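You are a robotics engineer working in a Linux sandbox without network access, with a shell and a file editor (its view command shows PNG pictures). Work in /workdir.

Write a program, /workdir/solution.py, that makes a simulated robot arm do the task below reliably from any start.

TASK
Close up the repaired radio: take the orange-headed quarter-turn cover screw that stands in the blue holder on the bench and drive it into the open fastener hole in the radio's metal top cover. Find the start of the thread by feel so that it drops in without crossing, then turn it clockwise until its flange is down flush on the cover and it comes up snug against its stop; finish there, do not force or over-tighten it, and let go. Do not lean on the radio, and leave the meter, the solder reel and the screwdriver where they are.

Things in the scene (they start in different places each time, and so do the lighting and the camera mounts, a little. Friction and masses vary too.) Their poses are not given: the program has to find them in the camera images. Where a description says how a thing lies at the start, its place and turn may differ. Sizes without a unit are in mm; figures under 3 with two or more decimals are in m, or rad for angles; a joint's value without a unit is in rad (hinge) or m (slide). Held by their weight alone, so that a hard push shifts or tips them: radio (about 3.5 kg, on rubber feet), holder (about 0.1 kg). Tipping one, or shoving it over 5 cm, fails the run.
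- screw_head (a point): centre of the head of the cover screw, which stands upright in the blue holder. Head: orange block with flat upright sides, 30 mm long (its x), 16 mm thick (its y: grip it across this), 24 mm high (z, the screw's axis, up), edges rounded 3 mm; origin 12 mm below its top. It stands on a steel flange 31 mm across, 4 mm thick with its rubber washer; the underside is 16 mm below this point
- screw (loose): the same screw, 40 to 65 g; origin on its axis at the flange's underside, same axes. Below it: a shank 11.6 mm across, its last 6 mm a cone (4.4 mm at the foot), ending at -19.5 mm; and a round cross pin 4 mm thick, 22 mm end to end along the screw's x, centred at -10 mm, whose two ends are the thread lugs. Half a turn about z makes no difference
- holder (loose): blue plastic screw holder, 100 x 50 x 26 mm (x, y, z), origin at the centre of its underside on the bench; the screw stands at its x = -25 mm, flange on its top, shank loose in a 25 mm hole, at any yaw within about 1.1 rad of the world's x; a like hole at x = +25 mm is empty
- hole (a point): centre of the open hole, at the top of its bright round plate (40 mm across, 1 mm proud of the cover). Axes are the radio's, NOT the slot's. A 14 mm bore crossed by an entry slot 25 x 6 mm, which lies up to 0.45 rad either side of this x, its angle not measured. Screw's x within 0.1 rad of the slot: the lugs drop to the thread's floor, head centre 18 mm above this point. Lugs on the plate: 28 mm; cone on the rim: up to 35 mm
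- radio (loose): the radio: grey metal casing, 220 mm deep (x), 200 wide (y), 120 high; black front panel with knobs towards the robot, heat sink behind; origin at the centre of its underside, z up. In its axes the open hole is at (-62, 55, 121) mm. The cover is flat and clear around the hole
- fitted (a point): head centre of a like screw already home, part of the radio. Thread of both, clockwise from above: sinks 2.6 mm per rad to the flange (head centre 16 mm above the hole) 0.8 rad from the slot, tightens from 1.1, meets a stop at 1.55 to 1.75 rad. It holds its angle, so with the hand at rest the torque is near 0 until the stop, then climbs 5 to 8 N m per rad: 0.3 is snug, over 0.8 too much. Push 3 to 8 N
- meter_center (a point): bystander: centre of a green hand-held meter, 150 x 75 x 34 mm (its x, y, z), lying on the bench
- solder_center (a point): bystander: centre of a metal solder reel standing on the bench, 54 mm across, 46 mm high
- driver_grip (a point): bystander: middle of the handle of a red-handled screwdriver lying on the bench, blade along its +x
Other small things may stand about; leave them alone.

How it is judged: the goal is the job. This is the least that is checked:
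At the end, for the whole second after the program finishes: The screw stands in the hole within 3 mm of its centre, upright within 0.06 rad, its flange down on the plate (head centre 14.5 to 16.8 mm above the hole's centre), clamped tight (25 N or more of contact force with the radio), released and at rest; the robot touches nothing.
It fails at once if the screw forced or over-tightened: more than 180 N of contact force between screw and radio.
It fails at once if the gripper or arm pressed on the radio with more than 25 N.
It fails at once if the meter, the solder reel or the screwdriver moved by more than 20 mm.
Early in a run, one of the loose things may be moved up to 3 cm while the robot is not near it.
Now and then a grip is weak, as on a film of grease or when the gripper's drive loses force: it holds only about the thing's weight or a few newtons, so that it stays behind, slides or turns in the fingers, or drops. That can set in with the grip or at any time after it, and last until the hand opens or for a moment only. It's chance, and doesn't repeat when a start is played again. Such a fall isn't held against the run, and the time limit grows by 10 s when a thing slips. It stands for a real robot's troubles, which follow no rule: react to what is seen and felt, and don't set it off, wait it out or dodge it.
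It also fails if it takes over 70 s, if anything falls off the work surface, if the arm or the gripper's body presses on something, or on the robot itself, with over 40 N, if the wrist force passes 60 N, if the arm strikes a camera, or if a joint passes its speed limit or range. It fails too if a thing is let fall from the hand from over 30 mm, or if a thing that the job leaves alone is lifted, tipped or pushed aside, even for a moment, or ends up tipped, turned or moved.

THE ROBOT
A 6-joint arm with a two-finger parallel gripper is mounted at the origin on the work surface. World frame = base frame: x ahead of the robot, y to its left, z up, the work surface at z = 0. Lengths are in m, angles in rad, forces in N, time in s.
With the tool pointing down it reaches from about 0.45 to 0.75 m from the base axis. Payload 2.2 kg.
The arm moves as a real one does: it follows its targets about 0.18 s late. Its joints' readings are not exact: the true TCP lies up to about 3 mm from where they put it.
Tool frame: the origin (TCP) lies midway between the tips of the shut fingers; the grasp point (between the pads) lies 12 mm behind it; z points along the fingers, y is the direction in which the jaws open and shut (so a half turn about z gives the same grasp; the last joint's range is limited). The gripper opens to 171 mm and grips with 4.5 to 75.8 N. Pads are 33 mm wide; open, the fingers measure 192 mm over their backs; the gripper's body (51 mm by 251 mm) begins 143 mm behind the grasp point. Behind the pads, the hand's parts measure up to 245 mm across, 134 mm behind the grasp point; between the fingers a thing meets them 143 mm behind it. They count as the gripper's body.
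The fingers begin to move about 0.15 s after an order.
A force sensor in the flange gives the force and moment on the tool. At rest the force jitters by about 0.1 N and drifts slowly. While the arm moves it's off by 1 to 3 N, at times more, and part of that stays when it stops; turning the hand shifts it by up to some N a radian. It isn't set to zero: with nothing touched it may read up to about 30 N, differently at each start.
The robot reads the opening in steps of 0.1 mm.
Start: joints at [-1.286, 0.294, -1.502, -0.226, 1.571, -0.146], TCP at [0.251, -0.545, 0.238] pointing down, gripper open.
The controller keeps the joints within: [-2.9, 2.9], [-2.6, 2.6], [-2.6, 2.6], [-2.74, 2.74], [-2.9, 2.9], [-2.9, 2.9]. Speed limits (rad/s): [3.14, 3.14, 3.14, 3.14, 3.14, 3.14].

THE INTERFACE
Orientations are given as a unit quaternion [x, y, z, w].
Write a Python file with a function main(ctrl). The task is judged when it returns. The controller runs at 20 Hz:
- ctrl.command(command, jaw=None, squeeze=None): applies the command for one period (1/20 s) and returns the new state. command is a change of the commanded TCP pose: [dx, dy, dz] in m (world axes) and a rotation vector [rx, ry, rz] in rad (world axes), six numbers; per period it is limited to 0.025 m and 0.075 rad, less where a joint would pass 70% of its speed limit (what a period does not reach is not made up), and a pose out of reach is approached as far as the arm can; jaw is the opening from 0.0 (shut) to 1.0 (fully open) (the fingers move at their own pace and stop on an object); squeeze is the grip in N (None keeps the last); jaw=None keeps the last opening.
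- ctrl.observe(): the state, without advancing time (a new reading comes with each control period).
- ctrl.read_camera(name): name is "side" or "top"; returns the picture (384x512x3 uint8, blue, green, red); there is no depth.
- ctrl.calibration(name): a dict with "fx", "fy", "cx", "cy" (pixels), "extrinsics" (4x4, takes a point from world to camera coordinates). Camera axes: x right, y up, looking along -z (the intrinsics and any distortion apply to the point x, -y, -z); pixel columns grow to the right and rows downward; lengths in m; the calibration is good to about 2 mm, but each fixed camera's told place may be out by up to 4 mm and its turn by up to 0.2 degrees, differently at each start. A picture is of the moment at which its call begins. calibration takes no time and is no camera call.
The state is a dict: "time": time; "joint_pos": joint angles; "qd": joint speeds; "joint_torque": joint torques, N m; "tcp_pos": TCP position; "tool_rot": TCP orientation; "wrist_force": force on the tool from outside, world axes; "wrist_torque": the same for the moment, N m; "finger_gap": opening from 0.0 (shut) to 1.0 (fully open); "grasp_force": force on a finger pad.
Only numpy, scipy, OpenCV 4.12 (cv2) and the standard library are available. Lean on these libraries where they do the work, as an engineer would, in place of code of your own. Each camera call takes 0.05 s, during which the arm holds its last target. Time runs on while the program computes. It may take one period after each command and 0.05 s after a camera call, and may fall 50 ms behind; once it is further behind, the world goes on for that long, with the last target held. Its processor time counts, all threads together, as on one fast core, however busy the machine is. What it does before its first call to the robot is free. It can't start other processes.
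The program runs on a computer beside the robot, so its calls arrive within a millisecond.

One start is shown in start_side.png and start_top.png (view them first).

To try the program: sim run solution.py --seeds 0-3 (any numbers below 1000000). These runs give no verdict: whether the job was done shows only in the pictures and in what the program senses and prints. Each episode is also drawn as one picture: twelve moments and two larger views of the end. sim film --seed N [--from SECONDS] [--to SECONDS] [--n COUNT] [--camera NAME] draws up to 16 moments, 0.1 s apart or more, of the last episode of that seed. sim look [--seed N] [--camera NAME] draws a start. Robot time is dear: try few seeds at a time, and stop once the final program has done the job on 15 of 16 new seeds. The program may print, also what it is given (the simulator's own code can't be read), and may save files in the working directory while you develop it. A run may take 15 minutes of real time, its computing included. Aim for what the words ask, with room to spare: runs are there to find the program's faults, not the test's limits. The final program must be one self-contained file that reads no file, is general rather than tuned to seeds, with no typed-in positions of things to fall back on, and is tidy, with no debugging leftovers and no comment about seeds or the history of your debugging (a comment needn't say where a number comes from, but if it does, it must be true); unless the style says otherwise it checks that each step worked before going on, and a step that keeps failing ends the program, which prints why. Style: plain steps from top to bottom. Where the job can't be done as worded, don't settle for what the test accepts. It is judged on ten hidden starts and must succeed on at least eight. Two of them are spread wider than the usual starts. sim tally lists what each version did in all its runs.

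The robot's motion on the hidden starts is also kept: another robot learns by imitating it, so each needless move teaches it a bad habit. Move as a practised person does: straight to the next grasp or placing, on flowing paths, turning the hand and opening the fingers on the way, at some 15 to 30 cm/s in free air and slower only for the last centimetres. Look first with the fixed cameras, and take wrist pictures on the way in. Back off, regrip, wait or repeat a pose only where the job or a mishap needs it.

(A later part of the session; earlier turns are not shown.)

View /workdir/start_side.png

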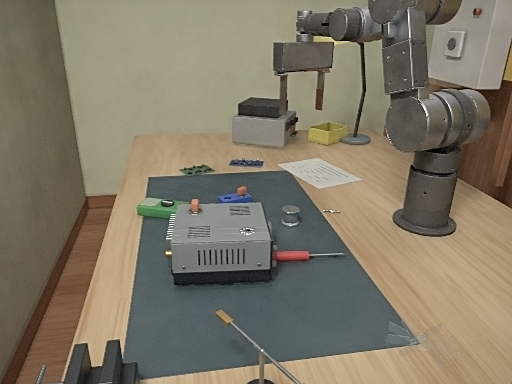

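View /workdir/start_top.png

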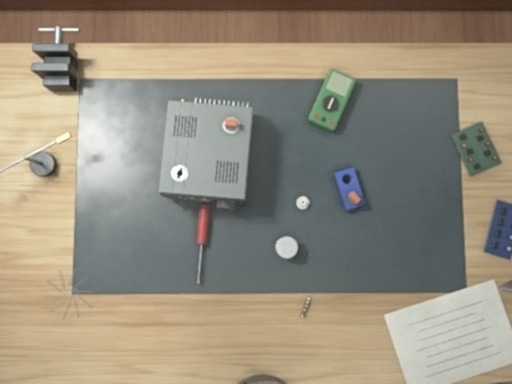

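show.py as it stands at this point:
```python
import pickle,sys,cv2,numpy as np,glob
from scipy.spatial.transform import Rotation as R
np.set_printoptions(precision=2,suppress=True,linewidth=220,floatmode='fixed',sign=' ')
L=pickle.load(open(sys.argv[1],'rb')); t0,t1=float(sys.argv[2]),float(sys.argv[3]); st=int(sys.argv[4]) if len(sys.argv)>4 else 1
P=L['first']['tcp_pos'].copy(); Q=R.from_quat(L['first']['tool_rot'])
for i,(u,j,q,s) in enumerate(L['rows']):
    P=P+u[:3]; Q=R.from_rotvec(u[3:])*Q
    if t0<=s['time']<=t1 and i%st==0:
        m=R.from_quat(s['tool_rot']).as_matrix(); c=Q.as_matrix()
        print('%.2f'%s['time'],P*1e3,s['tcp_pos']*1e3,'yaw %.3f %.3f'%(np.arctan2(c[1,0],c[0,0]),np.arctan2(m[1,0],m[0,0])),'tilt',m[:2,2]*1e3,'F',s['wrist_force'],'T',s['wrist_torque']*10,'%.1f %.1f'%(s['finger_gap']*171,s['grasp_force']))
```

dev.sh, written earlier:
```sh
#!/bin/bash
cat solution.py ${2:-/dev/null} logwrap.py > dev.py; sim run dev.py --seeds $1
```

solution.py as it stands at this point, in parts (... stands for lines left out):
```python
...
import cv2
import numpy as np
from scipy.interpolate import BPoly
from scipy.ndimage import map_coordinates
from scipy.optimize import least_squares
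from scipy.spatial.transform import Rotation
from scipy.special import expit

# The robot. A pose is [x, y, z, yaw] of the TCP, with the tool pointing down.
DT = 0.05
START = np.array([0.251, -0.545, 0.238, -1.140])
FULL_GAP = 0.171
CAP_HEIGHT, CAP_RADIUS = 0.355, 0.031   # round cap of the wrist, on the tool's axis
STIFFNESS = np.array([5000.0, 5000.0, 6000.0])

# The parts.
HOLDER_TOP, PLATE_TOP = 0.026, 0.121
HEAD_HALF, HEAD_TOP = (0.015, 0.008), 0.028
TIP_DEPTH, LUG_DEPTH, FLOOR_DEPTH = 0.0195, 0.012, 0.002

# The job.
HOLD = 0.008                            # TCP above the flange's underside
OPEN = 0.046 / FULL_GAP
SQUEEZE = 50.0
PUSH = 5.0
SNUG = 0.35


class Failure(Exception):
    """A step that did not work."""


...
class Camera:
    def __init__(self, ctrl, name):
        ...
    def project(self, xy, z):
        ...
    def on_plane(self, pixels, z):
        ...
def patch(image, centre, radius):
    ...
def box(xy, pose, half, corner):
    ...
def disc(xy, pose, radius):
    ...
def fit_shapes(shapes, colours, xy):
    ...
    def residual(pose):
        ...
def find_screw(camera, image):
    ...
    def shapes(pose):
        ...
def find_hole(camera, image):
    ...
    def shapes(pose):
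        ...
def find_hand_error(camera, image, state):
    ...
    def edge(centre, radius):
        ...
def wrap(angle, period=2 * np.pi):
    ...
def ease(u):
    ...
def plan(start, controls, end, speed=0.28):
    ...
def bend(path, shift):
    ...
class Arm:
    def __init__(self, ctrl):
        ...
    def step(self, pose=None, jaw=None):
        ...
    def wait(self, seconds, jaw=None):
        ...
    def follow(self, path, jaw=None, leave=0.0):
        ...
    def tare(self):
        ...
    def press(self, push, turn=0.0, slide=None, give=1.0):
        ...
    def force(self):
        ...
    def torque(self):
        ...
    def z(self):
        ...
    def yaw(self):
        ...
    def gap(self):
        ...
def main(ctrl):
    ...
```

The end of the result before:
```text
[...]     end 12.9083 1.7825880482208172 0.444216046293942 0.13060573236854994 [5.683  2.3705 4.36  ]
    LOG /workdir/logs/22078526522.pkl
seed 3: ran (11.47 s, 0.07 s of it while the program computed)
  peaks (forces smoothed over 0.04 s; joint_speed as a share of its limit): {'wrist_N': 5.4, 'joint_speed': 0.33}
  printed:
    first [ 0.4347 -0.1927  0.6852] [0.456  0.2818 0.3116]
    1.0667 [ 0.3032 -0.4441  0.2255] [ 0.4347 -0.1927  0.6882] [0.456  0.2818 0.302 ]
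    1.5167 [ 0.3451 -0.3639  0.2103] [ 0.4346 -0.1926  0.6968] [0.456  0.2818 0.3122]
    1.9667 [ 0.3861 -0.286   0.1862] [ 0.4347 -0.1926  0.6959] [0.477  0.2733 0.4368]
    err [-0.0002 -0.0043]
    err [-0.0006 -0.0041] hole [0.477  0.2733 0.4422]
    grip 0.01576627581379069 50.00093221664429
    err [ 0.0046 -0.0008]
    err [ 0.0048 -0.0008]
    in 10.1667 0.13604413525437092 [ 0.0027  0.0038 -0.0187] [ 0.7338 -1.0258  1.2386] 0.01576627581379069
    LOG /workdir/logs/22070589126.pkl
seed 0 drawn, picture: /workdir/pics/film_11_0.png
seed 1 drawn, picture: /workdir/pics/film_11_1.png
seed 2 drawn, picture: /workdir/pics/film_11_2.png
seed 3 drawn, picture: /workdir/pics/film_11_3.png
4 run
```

```bash
cd /workdir; python3 show.py logs/22077122900.pkl 6.3 13.3 2;  python3 show.py logs/22070589126.pkl 6.8 11 2
```

View /workdir/pics/film_11_0.png

```text
6.35 [ 584.21  192.48  147.68] [ 586.04  186.55  155.79] yaw 0.030 0.029 tilt [-0.14  0.05] F [ -1.04   6.03 -13.56] T [ 1.21  0.63  0.15] 15.8 50.0
6.45 [ 584.21  192.48  147.68] [ 586.24  186.82  155.22] yaw 0.030 0.029 tilt [ 0.95  0.24] F [ -1.03   6.02 -13.57] T [ 1.16  0.70  0.19] 15.8 50.0
6.55 [ 584.21  192.48  147.68] [ 586.19  186.96  154.85] yaw 0.030 0.029 tilt [ 1.06  0.26] F [ -1.20   5.67 -13.54] T [ 0.91  0.75 -0.01] 15.8 50.0
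6.70 [ 584.21  192.48  146.48] [ 586.07  187.06  154.38] yaw 0.030 0.030 tilt [ 0.80  0.21] F [ -0.85   6.06 -13.34] T [ 1.17  0.62  0.38] 15.8 50.0
6.80 [ 584.21  192.48  145.28] [ 586.08  187.10  153.69] yaw 0.030 0.030 tilt [ 0.85  0.22] F [ -1.40   6.01 -13.40] T [ 1.30  0.93  0.27] 15.8 50.0
6.90 [ 584.21  192.48  144.08] [ 585.87  187.05  152.38] yaw 0.030 0.030 tilt [ 0.19  0.03] F [ -1.53   6.03 -12.86] T [ 1.05  0.67  0.41] 15.8 50.0
7.00 [ 584.21  192.48  142.88] [ 585.80  187.04  151.12] yaw 0.030 0.030 tilt [-0.08 -0.01] F [ -1.41   6.30 -13.53] T [ 1.01  0.76  0.19] 15.8 50.0
7.10 [ 584.21  192.48  141.68] [ 585.82  187.05  149.97] yaw 0.030 0.030 tilt [-0.02 -0.00] F [ -1.34   6.31 -13.37] T [ 1.13  1.00  0.27] 15.8 50.0
7.20 [ 584.21  192.48  140.48] [ 585.83  187.05  148.79] yaw 0.030 0.030 tilt [-0.01  0.00] F [ -1.28   6.37 -13.53] T [ 1.39  0.70  0.29] 15.8 50.0
7.30 [ 584.21  192.48  139.28] [ 585.82  187.05  147.60] yaw 0.030 0.030 tilt [-0.01 -0.00] F [ -0.95   5.91 -13.81] T [ 1.16  0.77  0.29] 15.8 50.0
7.40 [ 584.21  192.48  138.08] [ 585.83  187.05  146.41] yaw 0.030 0.030 tilt [ 0.00 -0.00] F [ -1.00   5.83 -13.35] T [ 1.00  0.73  0.25] 15.8 50.0
7.50 [ 584.21  192.48  136.88] [ 585.82  187.08  145.21] yaw 0.030 0.030 tilt [-0.01  0.09] F [ -0.87   5.78 -13.43] T [ 1.54  1.02  0.13] 15.8 50.0
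7.60 [ 584.21  192.48  135.68] [ 585.75  187.42  144.08] yaw 0.030 0.030 tilt [-0.06  0.74] F [ -1.76   6.71 -12.67] T [ 3.23  4.09  0.08] 15.8 50.0
7.70 [ 584.18  192.52  134.48] [ 585.45  187.55  142.59] yaw 0.030 0.030 tilt [-0.84  0.84] F [ -1.90   7.24 -13.74] T [ 3.99  4.11  0.30] 15.8 50.0
7.80 [ 584.12  192.60  133.28] [ 585.40  187.57  141.32] yaw 0.030 0.030 tilt [-0.96  0.89] F [ -1.89   7.50 -13.48] T [ 4.22  4.96  0.06] 15.8 50.0
7.90 [ 584.07  192.70  132.08] [ 585.50  187.70  140.27] yaw 0.030 0.030 tilt [-0.62  1.21] F [ -2.25   7.69 -13.06] T [ 5.08  5.38  0.38] 15.8 50.0
8.00 [ 583.98  192.82  130.88] [ 585.48  187.70  139.11] yaw 0.030 0.030 tilt [-0.54  1.10] F [ -2.84   7.38 -13.05] T [ 5.60  5.90  0.16] 15.8 50.0
8.10 [ 583.86  192.95  129.68] [ 585.43  187.69  137.89] yaw 0.030 0.030 tilt [-0.50  0.79] F [ -2.42   7.89 -12.85] T [ 6.02  6.53  0.24] 15.8 50.0
8.20 [ 583.75  193.09  128.48] [ 585.41  187.69  136.74] yaw 0.030 0.030 tilt [-0.31  0.54] F [ -2.88   7.58 -12.95] T [ 6.02  6.37  0.16] 15.8 50.0
8.30 [ 583.62  193.20  127.28] [ 585.45  187.77  135.67] yaw 0.030 0.030 tilt [ 0.07  0.47] F [ -2.54   7.39 -12.76] T [ 6.20  5.76  0.23] 15.8 50.0
8.40 [ 583.50  193.29  128.07] [ 585.47  187.86  134.60] yaw 0.030 0.030 tilt [ 0.43  0.41] F [ -2.47   7.36 -12.54] T [ 6.25  4.31  0.18] 15.8 50.0
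8.50 [ 583.43  193.40  126.87] [ 585.31  187.74  134.03] yaw 0.030 0.030 tilt [ 0.15  0.01] F [ -1.56   7.52 -13.37] T [ 6.25  2.53  0.16] 15.8 50.0
8.60 [ 583.38  193.50  125.67] [ 585.40  187.84  133.87] yaw 0.030 0.030 tilt [ 0.82 -0.07] F [ -1.98   7.12 -12.88] T [ 5.46  3.46  0.32] 15.8 50.0
8.70 [ 583.34  193.56  124.47] [ 585.36  187.85  132.96] yaw 0.030 0.030 tilt [ 0.91 -0.28] F [ -1.65   6.92 -12.92] T [ 5.13  2.42  0.18] 15.8 50.0
8.80 [ 583.32  193.58  125.44] [ 585.58  187.99  132.39] yaw -0.015 0.029 tilt [ 1.85 -0.22] F [-4.91  6.53 -7.36] T [  3.02  12.83   0.30] 15.8 50.0
8.90 [ 583.32  193.58  125.52] [ 585.64  188.23  132.32] yaw -0.105 0.000 tilt [ 2.13  0.15] F [-4.64  6.63 -7.77] T [  4.42  11.32   0.55] 15.8 50.0
9.00 [ 583.32  193.58  125.38] [ 585.57  188.33  132.25] yaw -0.195 -0.061 tilt [ 1.98  0.23] F [-3.90  6.73 -7.86] T [ 5.33  9.18  0.37] 15.8 50.0
9.10 [ 583.32  193.58  125.27] [ 585.50  188.48  132.16] yaw -0.285 -0.139 tilt [ 1.78  0.52] F [-3.16  8.09 -9.88] T [ 7.07  6.99  0.22] 15.8 50.0
9.20 [ 583.32  193.58  125.15] [ 585.43  188.66  132.11] yaw -0.375 -0.224 tilt [ 1.64  0.88] F [ -1.51   8.23 -10.70] T [ 8.59  5.14  0.55] 15.8 50.0
9.30 [ 583.32  193.58  124.93] [ 585.30  188.69  131.97] yaw -0.465 -0.312 tilt [ 1.26  0.95] F [ -1.52   8.98 -11.37] T [ 8.53  5.63  0.37] 15.8 50.0
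9.40 [ 583.32  193.58  124.60] [ 585.20  188.82  131.78] yaw -0.555 -0.401 tilt [ 1.02  1.25] F [ -1.72   9.64 -10.71] T [ 9.69  5.12  0.46] 15.8 50.0
9.50 [ 583.32  193.58  124.45] [ 585.23  189.05  131.57] yaw -0.645 -0.491 tilt [ 1.09  1.80] F [ -0.02  10.60 -11.96] T [ 11.18   2.79   0.57] 15.8 50.0
9.60 [ 583.32  193.58  123.61] [ 585.27  189.27  131.39] yaw -0.735 -0.581 tilt [ 1.21  2.32] F [  2.01  10.29 -11.15] T [ 12.49   1.13   0.55] 15.8 50.0
9.70 [ 583.32  193.58  123.70] [ 585.31  189.49  131.08] yaw -0.825 -0.670 tilt [ 1.36  2.85] F [  2.13  11.40 -12.43] T [ 13.53   0.28   0.46] 15.8 50.0
9.80 [ 583.32  193.58  122.50] [ 585.44  189.72  130.93] yaw -0.915 -0.760 tilt [ 1.78  3.37] F [  2.51  12.05 -11.76] T [14.89 -0.25  0.59] 15.8 50.0
9.90 [ 583.32  193.58  123.01] [ 585.73  189.96  130.71] yaw -1.005 -0.850 tilt [ 2.62  3.95] F [  2.59  12.72 -11.51] T [15.99 -1.78  0.87] 15.8 50.0
10.00 [ 583.32  193.58  122.72] [ 585.89  190.15  130.71] yaw -1.095 -0.940 tilt [ 3.10  4.38] F [  3.92  13.22 -12.22] T [16.82 -2.88  0.81] 15.8 50.0
10.10 [ 583.32  193.58  122.45] [ 586.08  190.32  130.70] yaw -1.185 -1.030 tilt [ 3.68  4.79] F [  5.65  13.23 -10.94] T [17.62 -4.31  1.28] 15.8 50.0
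10.20 [ 583.32  193.58  122.20] [ 586.31  190.47  130.71] yaw -1.275 -1.120 tilt [ 4.33  5.17] F [  5.70  13.55 -12.18] T [18.42 -6.17  1.11] 15.8 50.0
10.30 [ 583.32  193.58  121.99] [ 586.57  190.59  130.70] yaw -1.365 -1.210 tilt [ 5.03  5.53] F [  7.89  12.92 -11.38] T [19.61 -9.90  1.33] 15.8 50.0
10.40 [ 583.32  193.58  121.66] [ 586.78  190.69  130.67] yaw -1.385 -1.292 tilt [ 5.62  5.77] F [  7.86  14.04 -11.30] T [ 20.06 -10.37   1.63] 15.8 50.0
10.50 [ 583.32  193.58  121.50] [ 586.93  190.75  130.64] yaw -1.405 -1.345 tilt [ 6.10  5.86] F [  8.20  13.44 -10.20] T [19.85 -9.29  1.62] 15.8 50.0
10.60 [ 583.32  193.58  121.55] [ 587.06  190.78  130.63] yaw -1.425 -1.380 tilt [ 6.49  5.91] F [ 8.51 13.09 -9.80] T [19.49 -9.01  1.98] 15.8 50.0
10.70 [ 583.32  193.58  121.50] [ 587.14  190.80  130.63] yaw -1.445 -1.406 tilt [ 6.74  5.96] F [ 9.18 13.02 -9.59] T [19.82 -9.55  1.94] 15.8 50.0
10.80 [ 583.32  193.58  121.44] [ 587.20  190.82  130.62] yaw -1.465 -1.428 tilt [ 6.91  6.01] F [ 8.11 12.78 -9.73] T [19.81 -9.74  1.81] 15.8 50.0
10.90 [ 583.32  193.58  121.30] [ 587.26  190.83  130.62] yaw -1.485 -1.449 tilt [ 7.09  6.05] F [ 8.87 13.19 -9.60] T [19.92 -9.61  1.87] 15.8 50.0
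11.00 [ 583.32  193.58  121.20] [ 587.32  190.84  130.61] yaw -1.505 -1.469 tilt [ 7.27  6.08] F [  8.90  13.18 -10.06] T [19.73 -9.03  1.73] 15.8 50.0
11.10 [ 583.32  193.58  121.17] [ 587.39  190.86  130.61] yaw -1.525 -1.489 tilt [ 7.48  6.11] F [ 8.32 12.37 -9.45] T [19.74 -8.26  1.76] 15.8 50.0
11.20 [ 583.32  193.58  121.06] [ 587.46  190.87  130.61] yaw -1.545 -1.509 tilt [ 7.68  6.14] F [ 8.11 13.24 -9.66] T [19.82 -9.00  1.73] 15.8 50.0
11.30 [ 583.32  193.58  121.04] [ 587.53  190.87  130.61] yaw -1.565 -1.529 tilt [ 7.89  6.15] F [ 8.08 12.50 -8.96] T [19.68 -9.05  1.60] 15.8 50.0
11.40 [ 583.32  193.58  120.97] [ 587.60  190.86  130.61] yaw -1.585 -1.549 tilt [ 8.08  6.16] F [ 8.91 12.68 -9.34] T [ 19.84 -10.35   2.03] 15.8 50.0
11.50 [ 583.32  193.58  120.82] [ 587.68  190.86  130.62] yaw -1.605 -1.569 tilt [ 8.28  6.17] F [  9.34  12.83 -10.22] T [ 19.78 -11.09   1.99] 15.8 50.0
11.60 [ 583.32  193.58  120.84] [ 587.77  190.87  130.62] yaw -1.625 -1.589 tilt [ 8.54  6.17] F [ 9.29 12.89 -8.78] T [ 19.61 -11.12   2.11] 15.8 50.0
11.70 [ 583.32  193.58  120.91] [ 587.85  190.86  130.62] yaw -1.645 -1.609 tilt [ 8.74  6.17] F [10.03 12.46 -9.08] T [ 19.88 -12.48   2.33] 15.8 50.0
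11.80 [ 583.32  193.58  120.74] [ 587.91  190.84  130.64] yaw -1.665 -1.629 tilt [ 8.89  6.16] F [11.11 12.76 -9.52] T [ 19.96 -14.37   2.79] 15.8 50.0
11.90 [ 583.32  193.58  120.63] [ 587.99  190.84  130.64] yaw -1.685 -1.649 tilt [ 9.09  6.15] F [11.69 12.29 -9.86] T [ 19.77 -14.94   2.89] 15.8 50.0
12.00 [ 583.32  193.58  120.49] [ 588.07  190.84  130.64] yaw -1.705 -1.668 tilt [ 9.34  6.13] F [11.57 12.12 -9.82] T [ 19.58 -15.00   3.56] 15.8 50.0
12.10 [ 583.32  193.58  120.40] [ 588.17  190.83  130.64] yaw -1.725 -1.688 tilt [ 9.63  6.10] F [11.30 12.16 -9.44] T [ 19.36 -15.02   4.03] 15.8 50.0
12.20 [ 583.32  193.58  120.43] [ 588.25  190.82  130.64] yaw -1.725 -1.706 tilt [ 9.86  6.07] F [11.53 12.05 -8.82] T [ 19.18 -15.11   4.62] 15.8 50.0
12.30 [ 583.32  193.58  120.40] [ 588.29  190.81  130.64] yaw -1.725 -1.715 tilt [ 9.98  6.05] F [11.10 12.52 -9.21] T [ 19.06 -15.32   4.56] 15.8 50.0
12.40 [ 583.32  193.58  120.36] [ 588.32  190.81  130.64] yaw -1.725 -1.719 tilt [ 10.05   6.05] F [10.89 12.44 -8.74] T [ 18.99 -15.28   4.71] 15.8 50.0
12.50 [ 583.32  193.58  120.40] [ 588.33  190.81  130.63] yaw -1.725 -1.721 tilt [ 10.09   6.04] F [11.26 12.35 -8.47] T [ 18.93 -14.90   4.69] 15.8 50.0
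12.60 [ 583.32  193.58  120.40] [ 588.33  190.81  130.63] yaw -1.725 -1.722 tilt [ 10.10   6.04] F [11.47 12.37 -8.51] T [ 18.96 -14.85   4.56] 15.8 50.0
12.70 [ 583.32  193.58  120.40] [ 588.33  190.81  130.63] yaw -1.725 -1.722 tilt [ 10.11   6.04] F [11.34 12.43 -8.69] T [ 19.04 -14.86   4.74] 15.8 50.0
12.80 [ 583.32  193.58  120.40] [ 587.57  188.79  129.62] yaw -1.725 -1.725 tilt [ 8.03  0.57] F [  7.91   7.79 -11.62] T [ 4.99 -5.83  1.15] 18.5 0.8
12.90 [ 583.32  193.58  120.40] [ 584.74  187.40  126.16] yaw -1.725 -1.725 tilt [-0.32 -2.73] F [  5.08   6.48 -12.24] T [ 2.36  3.66  0.92] 29.5 0.9
13.00 [ 583.32  193.58  120.40] [ 584.90  187.38  126.30] yaw -1.725 -1.726 tilt [-0.05 -2.09] F [  7.32   5.58 -12.96] T [ 2.52 -1.48  0.86] 41.7 0.0
13.10 [ 583.32  193.58  123.37] [ 584.47  188.01  126.03] yaw -1.725 -1.725 tilt [-1.05 -1.09] F [  7.12   7.33 -13.38] T [ 3.54 -1.11  0.85] 45.4 0.0
13.20 [ 583.32  193.58  132.28] [ 583.19  187.49  125.90] yaw -1.725 -1.726 tilt [-5.39 -1.89] F [  7.03   6.43 -14.05] T [ 2.92 -1.45  0.86] 46.0 0.0
13.30 [ 583.32  193.58  147.11] [ 582.98  187.73  131.65] yaw -1.725 -1.725 tilt [-6.29 -1.48] F [  7.33   6.29 -15.66] T [ 3.03 -1.13  0.72] 46.0 0.0
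6.87 [ 470.35  279.35  147.68] [ 472.12  273.28  156.50] yaw 0.442 0.442 tilt [-0.80 -0.58] F [ 2.04 -0.14 -0.72] T [ 0.28 -0.27  0.12] 15.8 50.0
6.97 [ 470.35  279.35  147.68] [ 472.36  273.59  155.40] yaw 0.442 0.442 tilt [ 0.52 -0.07] F [ 2.06  0.09 -0.18] T [ 0.28 -0.17  0.02] 15.8 50.0
7.07 [ 470.35  279.35  147.68] [ 472.40  273.77  154.96] yaw 0.442 0.442 tilt [ 1.04  0.12] F [ 1.94 -0.52  0.27] T [ 0.40 -0.35 -0.08] 15.8 50.0
7.22 [ 470.35  279.35  147.08] [ 472.23  273.84  154.47] yaw 0.442 0.442 tilt [ 0.79  0.03] F [ 2.20 -0.59 -0.22] T [ 0.35 -0.35 -0.26] 15.8 50.0
7.32 [ 470.35  279.35  145.88] [ 472.28  273.92  154.11] yaw 0.442 0.442 tilt [ 1.00  0.11] F [ 1.94 -0.36  0.03] T [ 0.26 -0.26  0.06] 15.8 50.0
7.42 [ 470.35  279.35  144.68] [ 472.14  273.89  153.04] yaw 0.442 0.442 tilt [ 0.57 -0.04] F [ 1.98 -0.18 -0.18] T [ 0.21 -0.20 -0.05] 15.8 50.0
7.52 [ 470.35  279.35  143.48] [ 471.97  273.88  151.74] yaw 0.442 0.442 tilt [ 0.04 -0.11] F [ 2.41 -0.31 -0.61] T [ 0.15 -0.38 -0.04] 15.8 50.0
7.62 [ 470.35  279.35  142.28] [ 471.97  273.89  150.55] yaw 0.442 0.442 tilt [-0.02 -0.09] F [ 2.26 -0.42 -0.01] T [ 0.16 -0.13  0.09] 15.8 50.0
7.72 [ 470.35  279.35  141.08] [ 472.05  273.95  149.48] yaw 0.442 0.442 tilt [ 0.23  0.08] F [ 2.15 -0.49  0.85] T [ 0.14 -0.05  0.11] 15.8 50.0
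7.82 [ 470.36  279.36  139.88] [ 472.25  274.30  148.60] yaw 0.442 0.442 tilt [ 0.82  1.03] F [ 2.73  0.27  0.98] T [ 2.41 -1.65 -0.06] 15.8 50.0
7.92 [ 470.40  279.39  138.68] [ 472.33  274.63  147.61] yaw 0.442 0.442 tilt [ 1.12  1.84] F [ 2.90  1.06  1.47] T [ 4.47 -2.52 -0.17] 15.8 50.0
8.02 [ 470.48  279.52  139.53] [ 472.36  274.89  146.77] yaw 0.442 0.442 tilt [ 1.10  2.41] F [ 3.44  2.11  2.14] T [ 7.53 -4.19 -0.05] 15.8 50.0
8.12 [ 470.59  279.71  139.42] [ 472.38  274.95  146.66] yaw 0.442 0.442 tilt [ 1.05  2.39] F [ 3.52  1.75  2.36] T [ 7.39 -3.83 -0.19] 15.8 50.0
8.22 [ 470.71  279.90  139.20] [ 472.38  275.02  146.45] yaw 0.442 0.442 tilt [ 0.89  2.29] F [ 3.43  2.28  2.34] T [ 8.39 -4.13 -0.02] 15.8 50.0
8.32 [ 470.83  280.12  139.07] [ 472.41  275.12  146.15] yaw 0.442 0.442 tilt [ 0.74  2.09] F [ 3.64  2.47  2.90] T [ 9.56 -4.68 -0.08] 15.8 50.0
8.42 [ 470.97  280.37  138.97] [ 472.44  275.22  145.84] yaw 0.442 0.442 tilt [ 0.58  1.84] F [ 3.99  2.86  3.19] T [10.72 -5.58 -0.16] 15.8 50.0
8.52 [ 471.15  280.66  138.89] [ 472.46  275.32  145.56] yaw 0.442 0.442 tilt [ 0.41  1.54] F [ 4.40  3.42  3.87] T [11.74 -6.49  0.01] 15.8 50.0
8.62 [ 471.34  280.99  138.74] [ 472.59  275.43  145.35] yaw 0.442 0.442 tilt [ 0.24  1.09] F [ 3.78  3.64  3.42] T [11.59 -5.53  0.06] 15.8 50.0
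8.72 [ 471.50  281.33  138.64] [ 472.79  275.55  145.15] yaw 0.442 0.442 tilt [ 0.16  0.57] F [ 3.56  3.50  3.34] T [11.34 -5.21 -0.10] 15.8 50.0
8.82 [ 471.64  281.66  138.48] [ 472.97  275.67  144.94] yaw 0.442 0.442 tilt [ 0.08  0.03] F [ 3.83  3.25  3.13] T [10.61 -4.89 -0.15] 15.8 50.0
8.92 [ 471.78  281.96  138.28] [ 473.13  275.79  144.74] yaw 0.442 0.442 tilt [-0.01 -0.48] F [ 3.70  2.94  3.21] T [ 9.73 -5.28 -0.06] 15.8 50.0
9.02 [ 471.94  282.23  138.09] [ 473.32  275.90  144.55] yaw 0.442 0.442 tilt [-0.04 -0.99] F [ 4.24  2.60  2.94] T [ 8.58 -6.04  0.04] 15.8 50.0
9.12 [ 472.13  282.49  137.94] [ 473.46  276.03  144.34] yaw 0.442 0.442 tilt [-0.17 -1.39] F [ 4.40  2.26  2.91] T [ 7.44 -6.43  0.14] 15.8 50.0
9.22 [ 472.32  282.71  137.80] [ 473.63  276.18  144.12] yaw 0.442 0.442 tilt [-0.17 -1.73] F [ 3.80  2.00  2.87] T [ 6.09 -6.36  0.13] 15.8 50.0
9.32 [ 472.46  282.88  137.60] [ 473.80  276.31  143.89] yaw 0.442 0.442 tilt [-0.19 -2.05] F [ 4.20  1.41  1.81] T [ 5.45 -7.35  0.03] 15.8 50.0
9.42 [ 472.66  283.06  136.74] [ 473.88  276.43  143.47] yaw 0.442 0.442 tilt [-0.49 -2.26] F [ 4.61  1.53  0.58] T [ 5.32 -9.59  0.04] 15.8 50.0
9.52 [ 472.87  283.19  135.54] [ 474.09  276.62  143.00] yaw 0.442 0.442 tilt [-0.37 -2.22] F [ 4.69  0.78  0.65] T [ 3.35 -8.66 -0.04] 15.8 50.0
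9.62 [ 473.08  283.26  134.34] [ 474.34  276.80  142.14] yaw 0.442 0.442 tilt [-0.39 -2.24] F [ 4.00 -0.01  0.62] T [ 1.27 -6.65 -0.04] 15.8 50.0
9.72 [ 473.20  283.28  133.14] [ 474.59  277.04  141.13] yaw 0.442 0.442 tilt [-0.51 -2.00] F [ 3.33 -0.60  0.48] T [-0.72 -3.83 -0.01] 15.8 50.0
9.82 [ 473.27  283.26  131.94] [ 474.69  277.14  139.94] yaw 0.442 0.442 tilt [-0.50 -1.87] F [ 3.49 -0.85  0.37] T [-2.09 -3.47 -0.01] 15.8 50.0
9.92 [ 473.34  283.24  130.74] [ 474.79  277.23  138.78] yaw 0.442 0.442 tilt [-0.39 -1.61] F [ 3.12 -1.19  0.51] T [-2.95 -3.08 -0.03] 15.8 50.0
10.02 [ 473.40  283.17  129.54] [ 474.87  277.31  137.64] yaw 0.442 0.442 tilt [-0.28 -1.36] F [ 3.05 -1.02  0.43] T [-3.50 -2.95 -0.03] 15.8 50.0
10.12 [ 473.46  283.15  128.34] [ 474.91  277.48  136.49] yaw 0.442 0.442 tilt [-0.24 -0.89] F [ 2.85 -1.21  0.37] T [-3.67 -2.76 -0.17] 15.8 50.0
```

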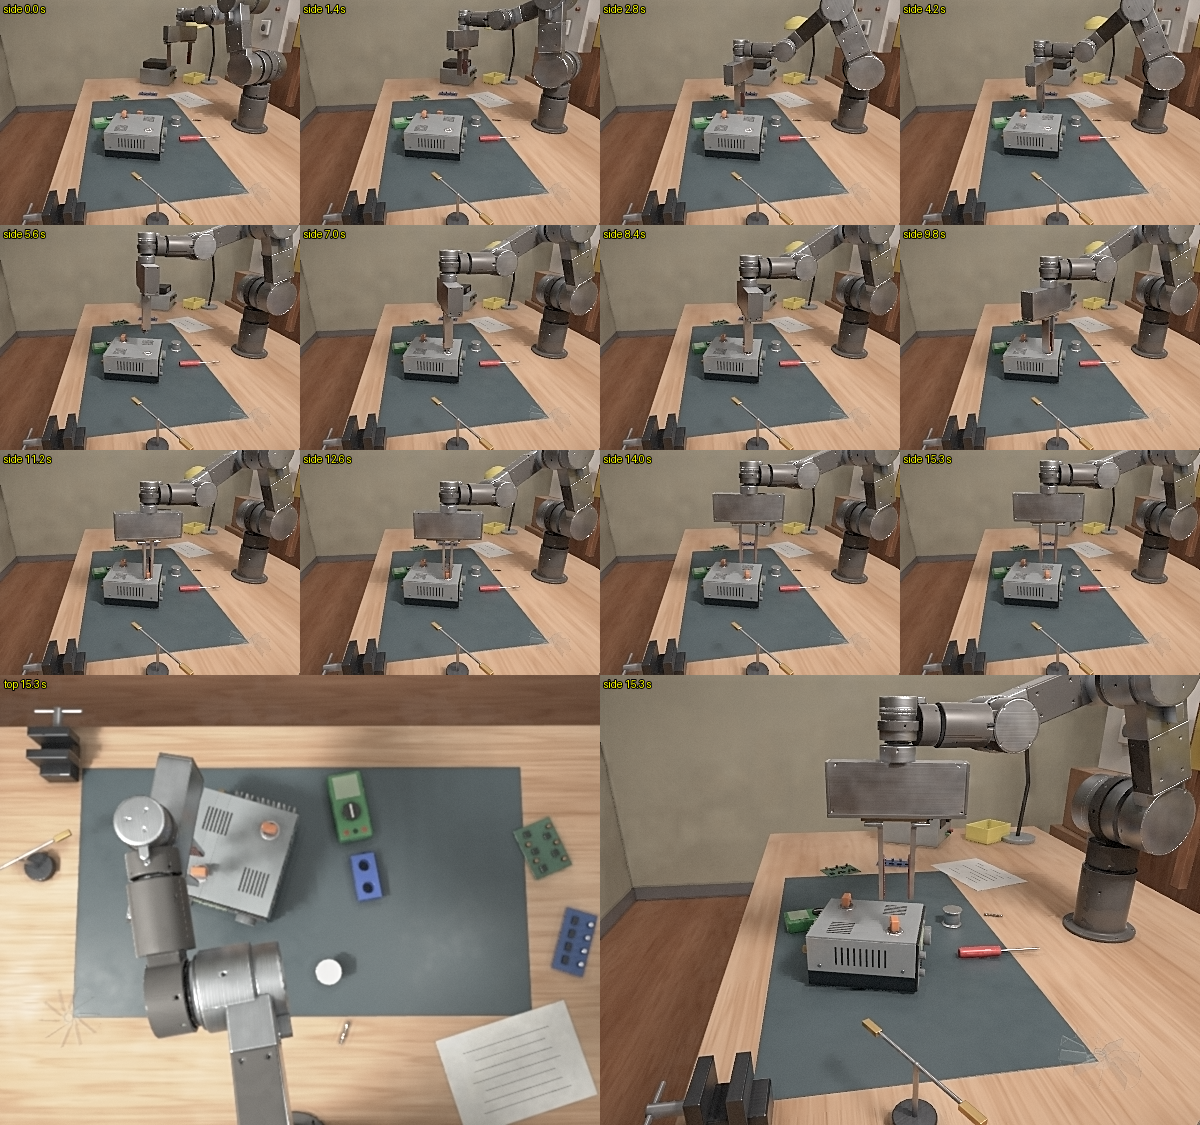

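```bash
cd /workdir; python3 - <<'E'
s=open('solution.py').read()
head=s[:s.index('def plan(')]
head=head.replace('''CAP_HEIGHT, CAP_RADIUS = 0.355, 0.031   # round cap of the wrist, on the tool's axis
STIFFNESS = np.array([5000.0, 5000.0, 6000.0])
''','''CAP_HEIGHT, CAP_RADIUS = 0.358, 0.031   # round cap of the wrist, on the tool's axis
LEVER = 0.30                            # from the force sensor down to the screw
SIDE_STIFFNESS, DOWN_STIFFNESS = 3000.0, 6000.0
''').replace('SQUEEZE = 50.0','SQUEEZE = 40.0').replace('SNUG = 0.35','SNUG = 0.33\nTRIES = 3')
body='''def plan(start, controls, end, creep=0.0):
    """One pose per period along a Bezier curve, turning on the way; slow for the last `creep` m."""
    points = np.array([start[:3], *controls, end[:3]])
    curve = BPoly(points[:, None], [0, 1])(np.linspace(0, 1, 300))
    along = np.r_[0, np.cumsum(np.linalg.norm(np.diff(curve, axis=0), axis=1))]
    left = along[-1] - along
    braking = np.minimum(left, 0.002 + np.maximum(left - creep, 0))
    speed = np.minimum(0.28, np.sqrt(np.minimum(1.2 * along, 0.9 * braking)))
    times = np.r_[0, np.cumsum(np.diff(along) / np.maximum((speed[1:] + speed[:-1]) / 2, 1e-6))]
    turn = end[3] - start[3]
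    count = int(max(times[-1], 1.6 * abs(turn)) / DT) + 1
    u = np.arange(1, count + 1) / count
    xyz = [np.interp(u * times[-1], times, axis) for axis in curve.T]
    return np.column_stack([*xyz, start[3] + turn * ease(u / 0.8)])


def bend(path, shift):
    """The path, eased over to an end that lies `shift` = [x, y, yaw] away."""
    weight = ease(np.arange(1, len(path) + 1) / (0.6 * len(path)))
    return path + np.outer(weight, np.insert(shift, 2, 0))


def difference(new, old):
    """Between two [x, y, yaw] of a thing to which half a turn makes no difference."""
    return np.r_[new[:2] - old[:2], wrap(new[2] - old[2], np.pi)]


def hand_yaw(thing, now, clockwise_room=0.0):
    """The yaw in line with the thing that is nearest to `now` and within the last joint's range."""
    yaws = thing[2] + np.pi * np.arange(-2, 3)
    joint = np.arctan2(thing[1], thing[0]) - np.arcsin(0.088 / np.hypot(*thing[:2])) - yaws
    yaws = yaws[(joint > -2.3) & (joint + clockwise_room < 2.85)]
    return yaws[np.abs(yaws - now).argmin()]


class Arm:
    def __init__(self, ctrl):
        self.ctrl = ctrl
        self.state = ctrl.observe()
        self.target = START.copy()
        self.lagged = START.copy()      # the target, as late as the arm follows it
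        self.wrenches, self.places = [], []
        self.zero = np.zeros(6)
        self.loaded = False             # whether the screw should be in the fingers

    def step(self, pose=None, jaw=None):
        change = np.zeros(4) if pose is None else pose - self.target
        change[:3] *= min(1, 0.02 / (np.linalg.norm(change[:3]) + 1e-12))
        change[3] = np.clip(change[3], -0.07, 0.07)
        self.state = self.ctrl.command([*change[:3], 0, 0, change[3]], jaw=jaw, squeeze=SQUEEZE)
        self.lagged += 0.3 * (self.target - self.lagged)
        self.target = self.target + change
        self.wrenches.append(np.r_[self.state["wrist_force"], self.state["wrist_torque"]])
        self.places.append(self.state["tcp_pos"])
        if self.loaded and self.gap < 0.012:
            self.loaded = False
            raise Failure("the screw slipped out of the fingers")

    def wait(self, seconds, jaw=None):
        for _ in range(round(seconds / DT)):
            self.step(jaw=jaw)

    def follow(self, path, jaw=None, leave=0.0):
        """Follow the path until `leave` metres of it remain, and return that rest."""
        for i, pose in enumerate(path):
            if np.linalg.norm(path[-1, :3] - pose[:3]) < leave:
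                return path[i:]
            self.step(pose, jaw)
        return path[:0]

    def land(self, path):
        """Follow the path down. If something is in the way, stop there and return False."""
        self.tare()
        for pose in path:
            self.step(pose)
            if self.push > 7:
                self.step(np.r_[self.target[:2], self.z + 0.002, self.target[3]])
                return False
        return True

    def press(self, push, turn=0.0, slide=None):
        """One period of pushing down with `push` N; sideways the hand slides or else gives way."""
        pose = self.target + [0, 0, -0.012 * DT, turn]
        if self.push > 0.4 * push:
            pose[2] = max(pose[2], self.lagged[2] + (self.push - push) / DOWN_STIFFNESS)
        if slide is None:
            load = self.side_force * max(0, 1 - 0.3 / (np.linalg.norm(self.side_force) + 1e-9))
            pose[:2] += 0.25 * load / SIDE_STIFFNESS
        else:
            pose[:2] += slide
        self.step(pose)

    def grip(self):
        """Shut the fingers and say whether the head is between them."""
        self.wait(0.25, jaw=0)
        for _ in range(16):
            before = self.gap
            self.step()
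            if before - self.gap < 0.0002 and self.gap < 0.035:
                break
        self.loaded = abs(self.gap - 2 * HEAD_HALF[1]) < 0.002
        return self.loaded

    def release(self, yaw=None):
        """Take the load off the arm and open the fingers."""
        self.loaded = False
        self.step(np.r_[self.target[:2], self.z, self.target[3]], OPEN)
        self.wait(0.3)

    def tare(self):
        self.zero = np.mean(self.wrenches[-3:], axis=0)

    @property
    def push(self):
        return self.wrenches[-1][2] - self.zero[2]

    @property
    def side_force(self):
        """From the moments, whose zero shifts far less than the forces' when the hand turns."""
        moment = (self.wrenches[-1] - self.zero)[3:]
        return np.array([-moment[1], moment[0]]) / LEVER

    @property
    def torque(self):
        """Positive when it resists a clockwise turn."""
        return np.mean(self.wrenches[-2:], axis=0)[5] - self.zero[5]

    @property
    def z(self):
        return self.state["tcp_pos"][2]

    @property
    def yaw(self):
        x = Rotation.from_quat(self.state["tool_rot"]).apply([1, 0, 0])
        return self.target[3] + wrap(np.arctan2(x[1], x[0]) - self.target[3])

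    @property
    def gap(self):
        return self.state["finger_gap"] * FULL_GAP


# ---------------------------------------------------------------- the steps

def look(camera, find, what):
    for _ in range(TRIES):
        found = find(camera, camera.read())
        if found is not None:
            return found
    raise Failure(f"the {what} is not to be seen")


def look_again(camera, find, before):
    """A fresh look at a thing that may have been moved a little; the old one if it is hidden."""
    found = find(camera, camera.read())
    return found if found is not None and np.linalg.norm(found[:2] - before[:2]) < 0.06 else before


def hand_error(arm, camera, before):
    error = find_hand_error(camera, camera.read(), arm.state)
    return before if error is None else error


def pick(arm, camera, screw):
    """Go to the screw and grip its head. Returns how far off the camera sees the hand there."""
    grasp = np.array([*screw[:2], HOLDER_TOP + HOLD, hand_yaw(screw, arm.target[3])])
    path = plan(arm.target, [[*screw[:2], 0.20], [*screw[:2], 0.13]], grasp, creep=0.012)
    path = arm.follow(path, OPEN, leave=0.14)
    path = bend(path, difference(look_again(camera, find_screw, screw), screw))
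    path = arm.follow(path, leave=0.05)
    error = hand_error(arm, camera, np.zeros(2))
    if not arm.land(bend(path, [*-error, 0])):
        raise Failure("the fingers met something on the way down to the screw")
    if not arm.grip():
        raise Failure("the fingers did not shut on the screw's head")
    return error


def carry(arm, camera, hole, error):
    """Lift the screw over the radio and bring its tip to just above the hole, in line with the slot."""
    here = arm.target[:2]
    yaw = hand_yaw(hole, arm.target[3], clockwise_room=2.2)
    above = np.array([*(hole[:2] - error), PLATE_TOP + TIP_DEPTH + HOLD + 0.003, yaw])
    controls = [[*here, 0.19], [*here, 0.25], [*above[:2], 0.22], [*above[:2], 0.21]]
    path = arm.follow(plan(arm.target, controls, above, creep=0.012), leave=0.26)
    path = bend(path, difference(look_again(camera, find_hole, hole), hole))
    path = arm.follow(path, leave=0.025)
    arm.land(bend(path, [*(error - hand_error(arm, camera, error)), 0]))
    arm.wait(0.25)
    arm.tare()


def sink(arm):
    """Press lightly until the screw goes no deeper. Returns the flange's height above the plate."""
    for count in range(160):
        arm.press(PUSH)
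        height = arm.z - HOLD - PLATE_TOP
        seated = height < FLOOR_DEPTH + 0.002
        stalled = count > 8 and np.linalg.norm(arm.places[-1] - arm.places[-9]) < 0.0004
        if arm.push > 3 and (seated or stalled):
            return height
        if height < -0.005:
            break
    raise Failure("the screw finds nothing to rest on")


def feel_for_bore(arm):
    """Slide the tip over the plate in a widening spiral until the bore catches it."""
    level, angle, before = arm.z, 0.0, np.zeros(2)
    while angle < 6 * np.pi:
        radius = 0.004 + 0.0006 * angle
        angle += 0.001 / radius
        place = radius * ease(angle / 2) * np.array([np.cos(angle), np.sin(angle)])
        arm.press(3.0, slide=place - before)
        before = place
        if arm.z < level - 0.002 or np.linalg.norm(arm.side_force) > 6:
            return
    raise Failure("the tip does not find the bore")


def feel_for_slot(arm):
    """Turn the lugs to and fro on the plate until they drop into the slot or meet its wall."""
    level, middle = arm.z, arm.target[3]
    for swing in (0.25, -0.25, 0.7, -0.7):
        while abs(middle + swing - arm.target[3]) > 0.02:
            arm.press(PUSH, turn=np.sign(swing) * 0.4 * DT)
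            if arm.z < level - 0.001 or abs(arm.torque) > 0.15:
                arm.step(np.r_[arm.target[:3], arm.yaw])
                return
    raise Failure("the lugs do not find the slot")


def insert(arm):
    """Let the cone centre the screw and the lugs drop to the thread's floor."""
    for _ in range(5):
        height = sink(arm)
        print('sink', arm.state['time'], height, arm.state['tcp_pos'])
        if height < FLOOR_DEPTH + 0.003:
            return
        if height > LUG_DEPTH + 0.003:
            feel_for_bore(arm)
        else:
            feel_for_slot(arm)
    raise Failure("the screw does not drop into the thread")


def drive(arm):
    """Turn clockwise: briskly up to the earliest place of the stop, then slowly until snug."""
    slot = arm.yaw
    speed = 0.0
    while slot - arm.target[3] < 2.15:
        speed = min(speed + 0.3, np.clip(6 * (1.5 - (slot - arm.target[3])), 0.25, 1.2))
        arm.press(PUSH, turn=-speed * DT)
        if arm.torque > SNUG:
            for _ in range(6):
                arm.press(PUSH)
            print('stop', arm.state['time'], slot - arm.yaw, arm.torque, arm.z, arm.side_force, arm.gap)
            if arm.torque > SNUG:
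                return
    raise Failure("the screw meets no stop")


def main(ctrl):
    np.set_printoptions(precision=4, suppress=True)
    arm, camera = Arm(ctrl), Camera(ctrl, "top")
    try:
        screw = look(camera, find_screw, "screw")
        hole = look(camera, find_hole, "open hole")
        error = pick(arm, camera, screw)
        print('grip', arm.state['time'], arm.z, arm.gap, arm.state['grasp_force'])
        carry(arm, camera, hole, error)
        print('above', arm.state['time'], arm.state['tcp_pos'])
        insert(arm)
        drive(arm)
        arm.release()
        print('bias', arm.torque, arm.push, arm.side_force)
        arm.follow(plan(arm.target, [], arm.target + [0, 0, 0.07, 0]))
        arm.wait(0.2)
    except Failure as why:
        print("Stopped:", why)
    camera.read()
'''
open('solution.py','w').write(head+body)
E
./dev.sh 3-10
```

```text
seed 3: ran (5.25 s, 0.05 s of it while the program computed)
  peaks (forces smoothed over 0.04 s; joint_speed as a share of its limit): {'wrist_N': 2.14, 'joint_speed': 0.46}
  printed:
    grip 3.3 0.03501425518101463 0.01576627581379069 40.000264048576355
    Stopped: the screw slipped out of the fingers
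    LOG /workdir/logs/22251613391.pkl
seed 4: ran (13.45 s, 0.05 s of it while the program computed)
  peaks (forces smoothed over 0.04 s; joint_speed as a share of its limit): {'wrist_N': 6.21, 'joint_speed': 0.38}
  printed:
    grip 3.05 0.03505212590444765 0.01576627581379069 39.99979376792908
    above 6.25 [0.5397 0.1153 0.1528]
    sink 8.1 0.0032945966107066627 [0.5403 0.1164 0.1323]
    stop 10.8 1.7089432262058069 0.4480861808875563 0.13031853323866044 [ 0.2907 -1.4398] 0.01576627581379069
    bias 0.11545350964852814 1.8509504148623108 [-0.1332  0.218 ]
    LOG /workdir/logs/22255884688.pkl
seed 5: ran (13.6 s, 0.05 s of it while the program computed)
  peaks (forces smoothed over 0.04 s; joint_speed as a share of its limit): {'wrist_N': 37.71, 'joint_speed': 0.38}
  printed:
    grip 3.0 0.03503052269085929 0.01576627581379069 40.00010132789612
    above 6.25 [0.4434 0.1838 0.1527]
    sink 8.1 0.0033740251836508195 [0.4438 0.1844 0.1324]
    Stopped: the screw meets no stop
    LOG /workdir/logs/22255393590.pkl
seed 6: ran (12.45 s, 0.05 s of it while the program computed)
  peaks (forces smoothed over 0.04 s; joint_speed as a share of its limit): {'wrist_N': 5.58, 'joint_speed': 0.39}
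  printed:
    grip 3.3 0.035020359565471934 0.01576627581379069 39.99911069869995
    above 6.35 [0.4565 0.1456 0.1528]
    sink 8.2 0.003227206099099267 [0.4569 0.148  0.1322]
    stop 9.8 1.41327614976195 0.46790430506652547 0.1302801303635354 [ 0.0968 -0.4307] 0.01576627581379069
    bias 0.37785173782327675 1.0379214486180497 [0.4716 0.11  ]
    LOG /workdir/logs/22253615089.pkl
seed 7: ran (14.16 s, 0.06 s of it while the program computed)
  peaks (forces smoothed over 0.04 s; joint_speed as a share of its limit): {'wrist_N': 6.32, 'joint_speed': 0.38}
  printed:
    grip 3.4083 0.03502582788035194 0.01576627581379069 39.99991714954376
    above 6.6083 [0.5468 0.2217 0.1528]
    sink 8.4583 0.0033503656840492557 [0.5479 0.2223 0.1324]
    stop 11.5083 1.7958584422679662 0.46664859529077984 0.13038455425154644 [ 0.7827 -0.5116] 0.01576627581379069
    bias 0.11438969788993744 0.008820730568435797 [ 0.0665 -0.2668]
    LOG /workdir/logs/22267999938.pkl
seed 8: ran (5.06 s, 0.06 s of it while the program computed)
  peaks (forces smoothed over 0.04 s; joint_speed as a share of its limit): {'wrist_N': 2.6, 'joint_speed': 0.17}
  printed:
    grip 3.2583 0.035118865006348435 0.01576627581379069 40.00020682811737
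    Stopped: the screw slipped out of the fingers
    LOG /workdir/logs/22268706217.pkl
seed 9: ran (14.16 s, 0.06 s of it while the program computed)
  peaks (forces smoothed over 0.04 s; joint_speed as a share of its limit): {'wrist_N': 6.13, 'joint_speed': 0.38}
  printed:
    grip 3.5083 0.03512035620810737 0.01576627581379069 39.99756217002869
    above 6.4083 [0.5726 0.1469 0.1527]
    sink 8.2583 0.003452261854680533 [0.5729 0.1473 0.1325]
    stop 11.5083 1.8467400324118097 0.45572140607519757 0.13044491147109527 [ 0.3848 -0.5638] 0.01576627581379069
    bias -0.13124450984209252 1.3613069117263557 [-0.5116  0.2527]
    LOG /workdir/logs/22274761425.pkl
seed 10: ran (13.96 s, 0.06 s of it while the program computed)
  peaks (forces smoothed over 0.04 s; joint_speed as a share of its limit): {'wrist_N': 7.2, 'joint_speed': 0.38}
  printed:
    grip 3.2583 0.03507388760934 0.01576627581379069 40.00026762485504
    above 6.4583 [0.5218 0.1825 0.1528]
    sink 8.3083 0.0034735793039568086 [0.5222 0.1828 0.1325]
    stop 11.3083 1.7832372987072267 0.45989713779735525 0.13043534090300393 [ 1.3897 -0.7311] 0.01576627581379069
    bias -0.08013612094145228 0.5200456428747273 [0.4752 1.2519]
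    LOG /workdir/logs/22272194418.pkl
seed 3 drawn, picture: /workdir/pics/film_19_3.png
seed 4 drawn, picture: /workdir/pics/film_19_4.png
seed 5 drawn, picture: /workdir/pics/film_19_5.png
seed 6 drawn, picture: /workdir/pics/film_19_6.png
seed 7 drawn, picture: /workdir/pics/film_19_7.png
seed 8 drawn, picture: /workdir/pics/film_19_8.png
seed 9 drawn, picture: /workdir/pics/film_19_9.png
seed 10 drawn, picture: /workdir/pics/film_19_10.png
8 run
```

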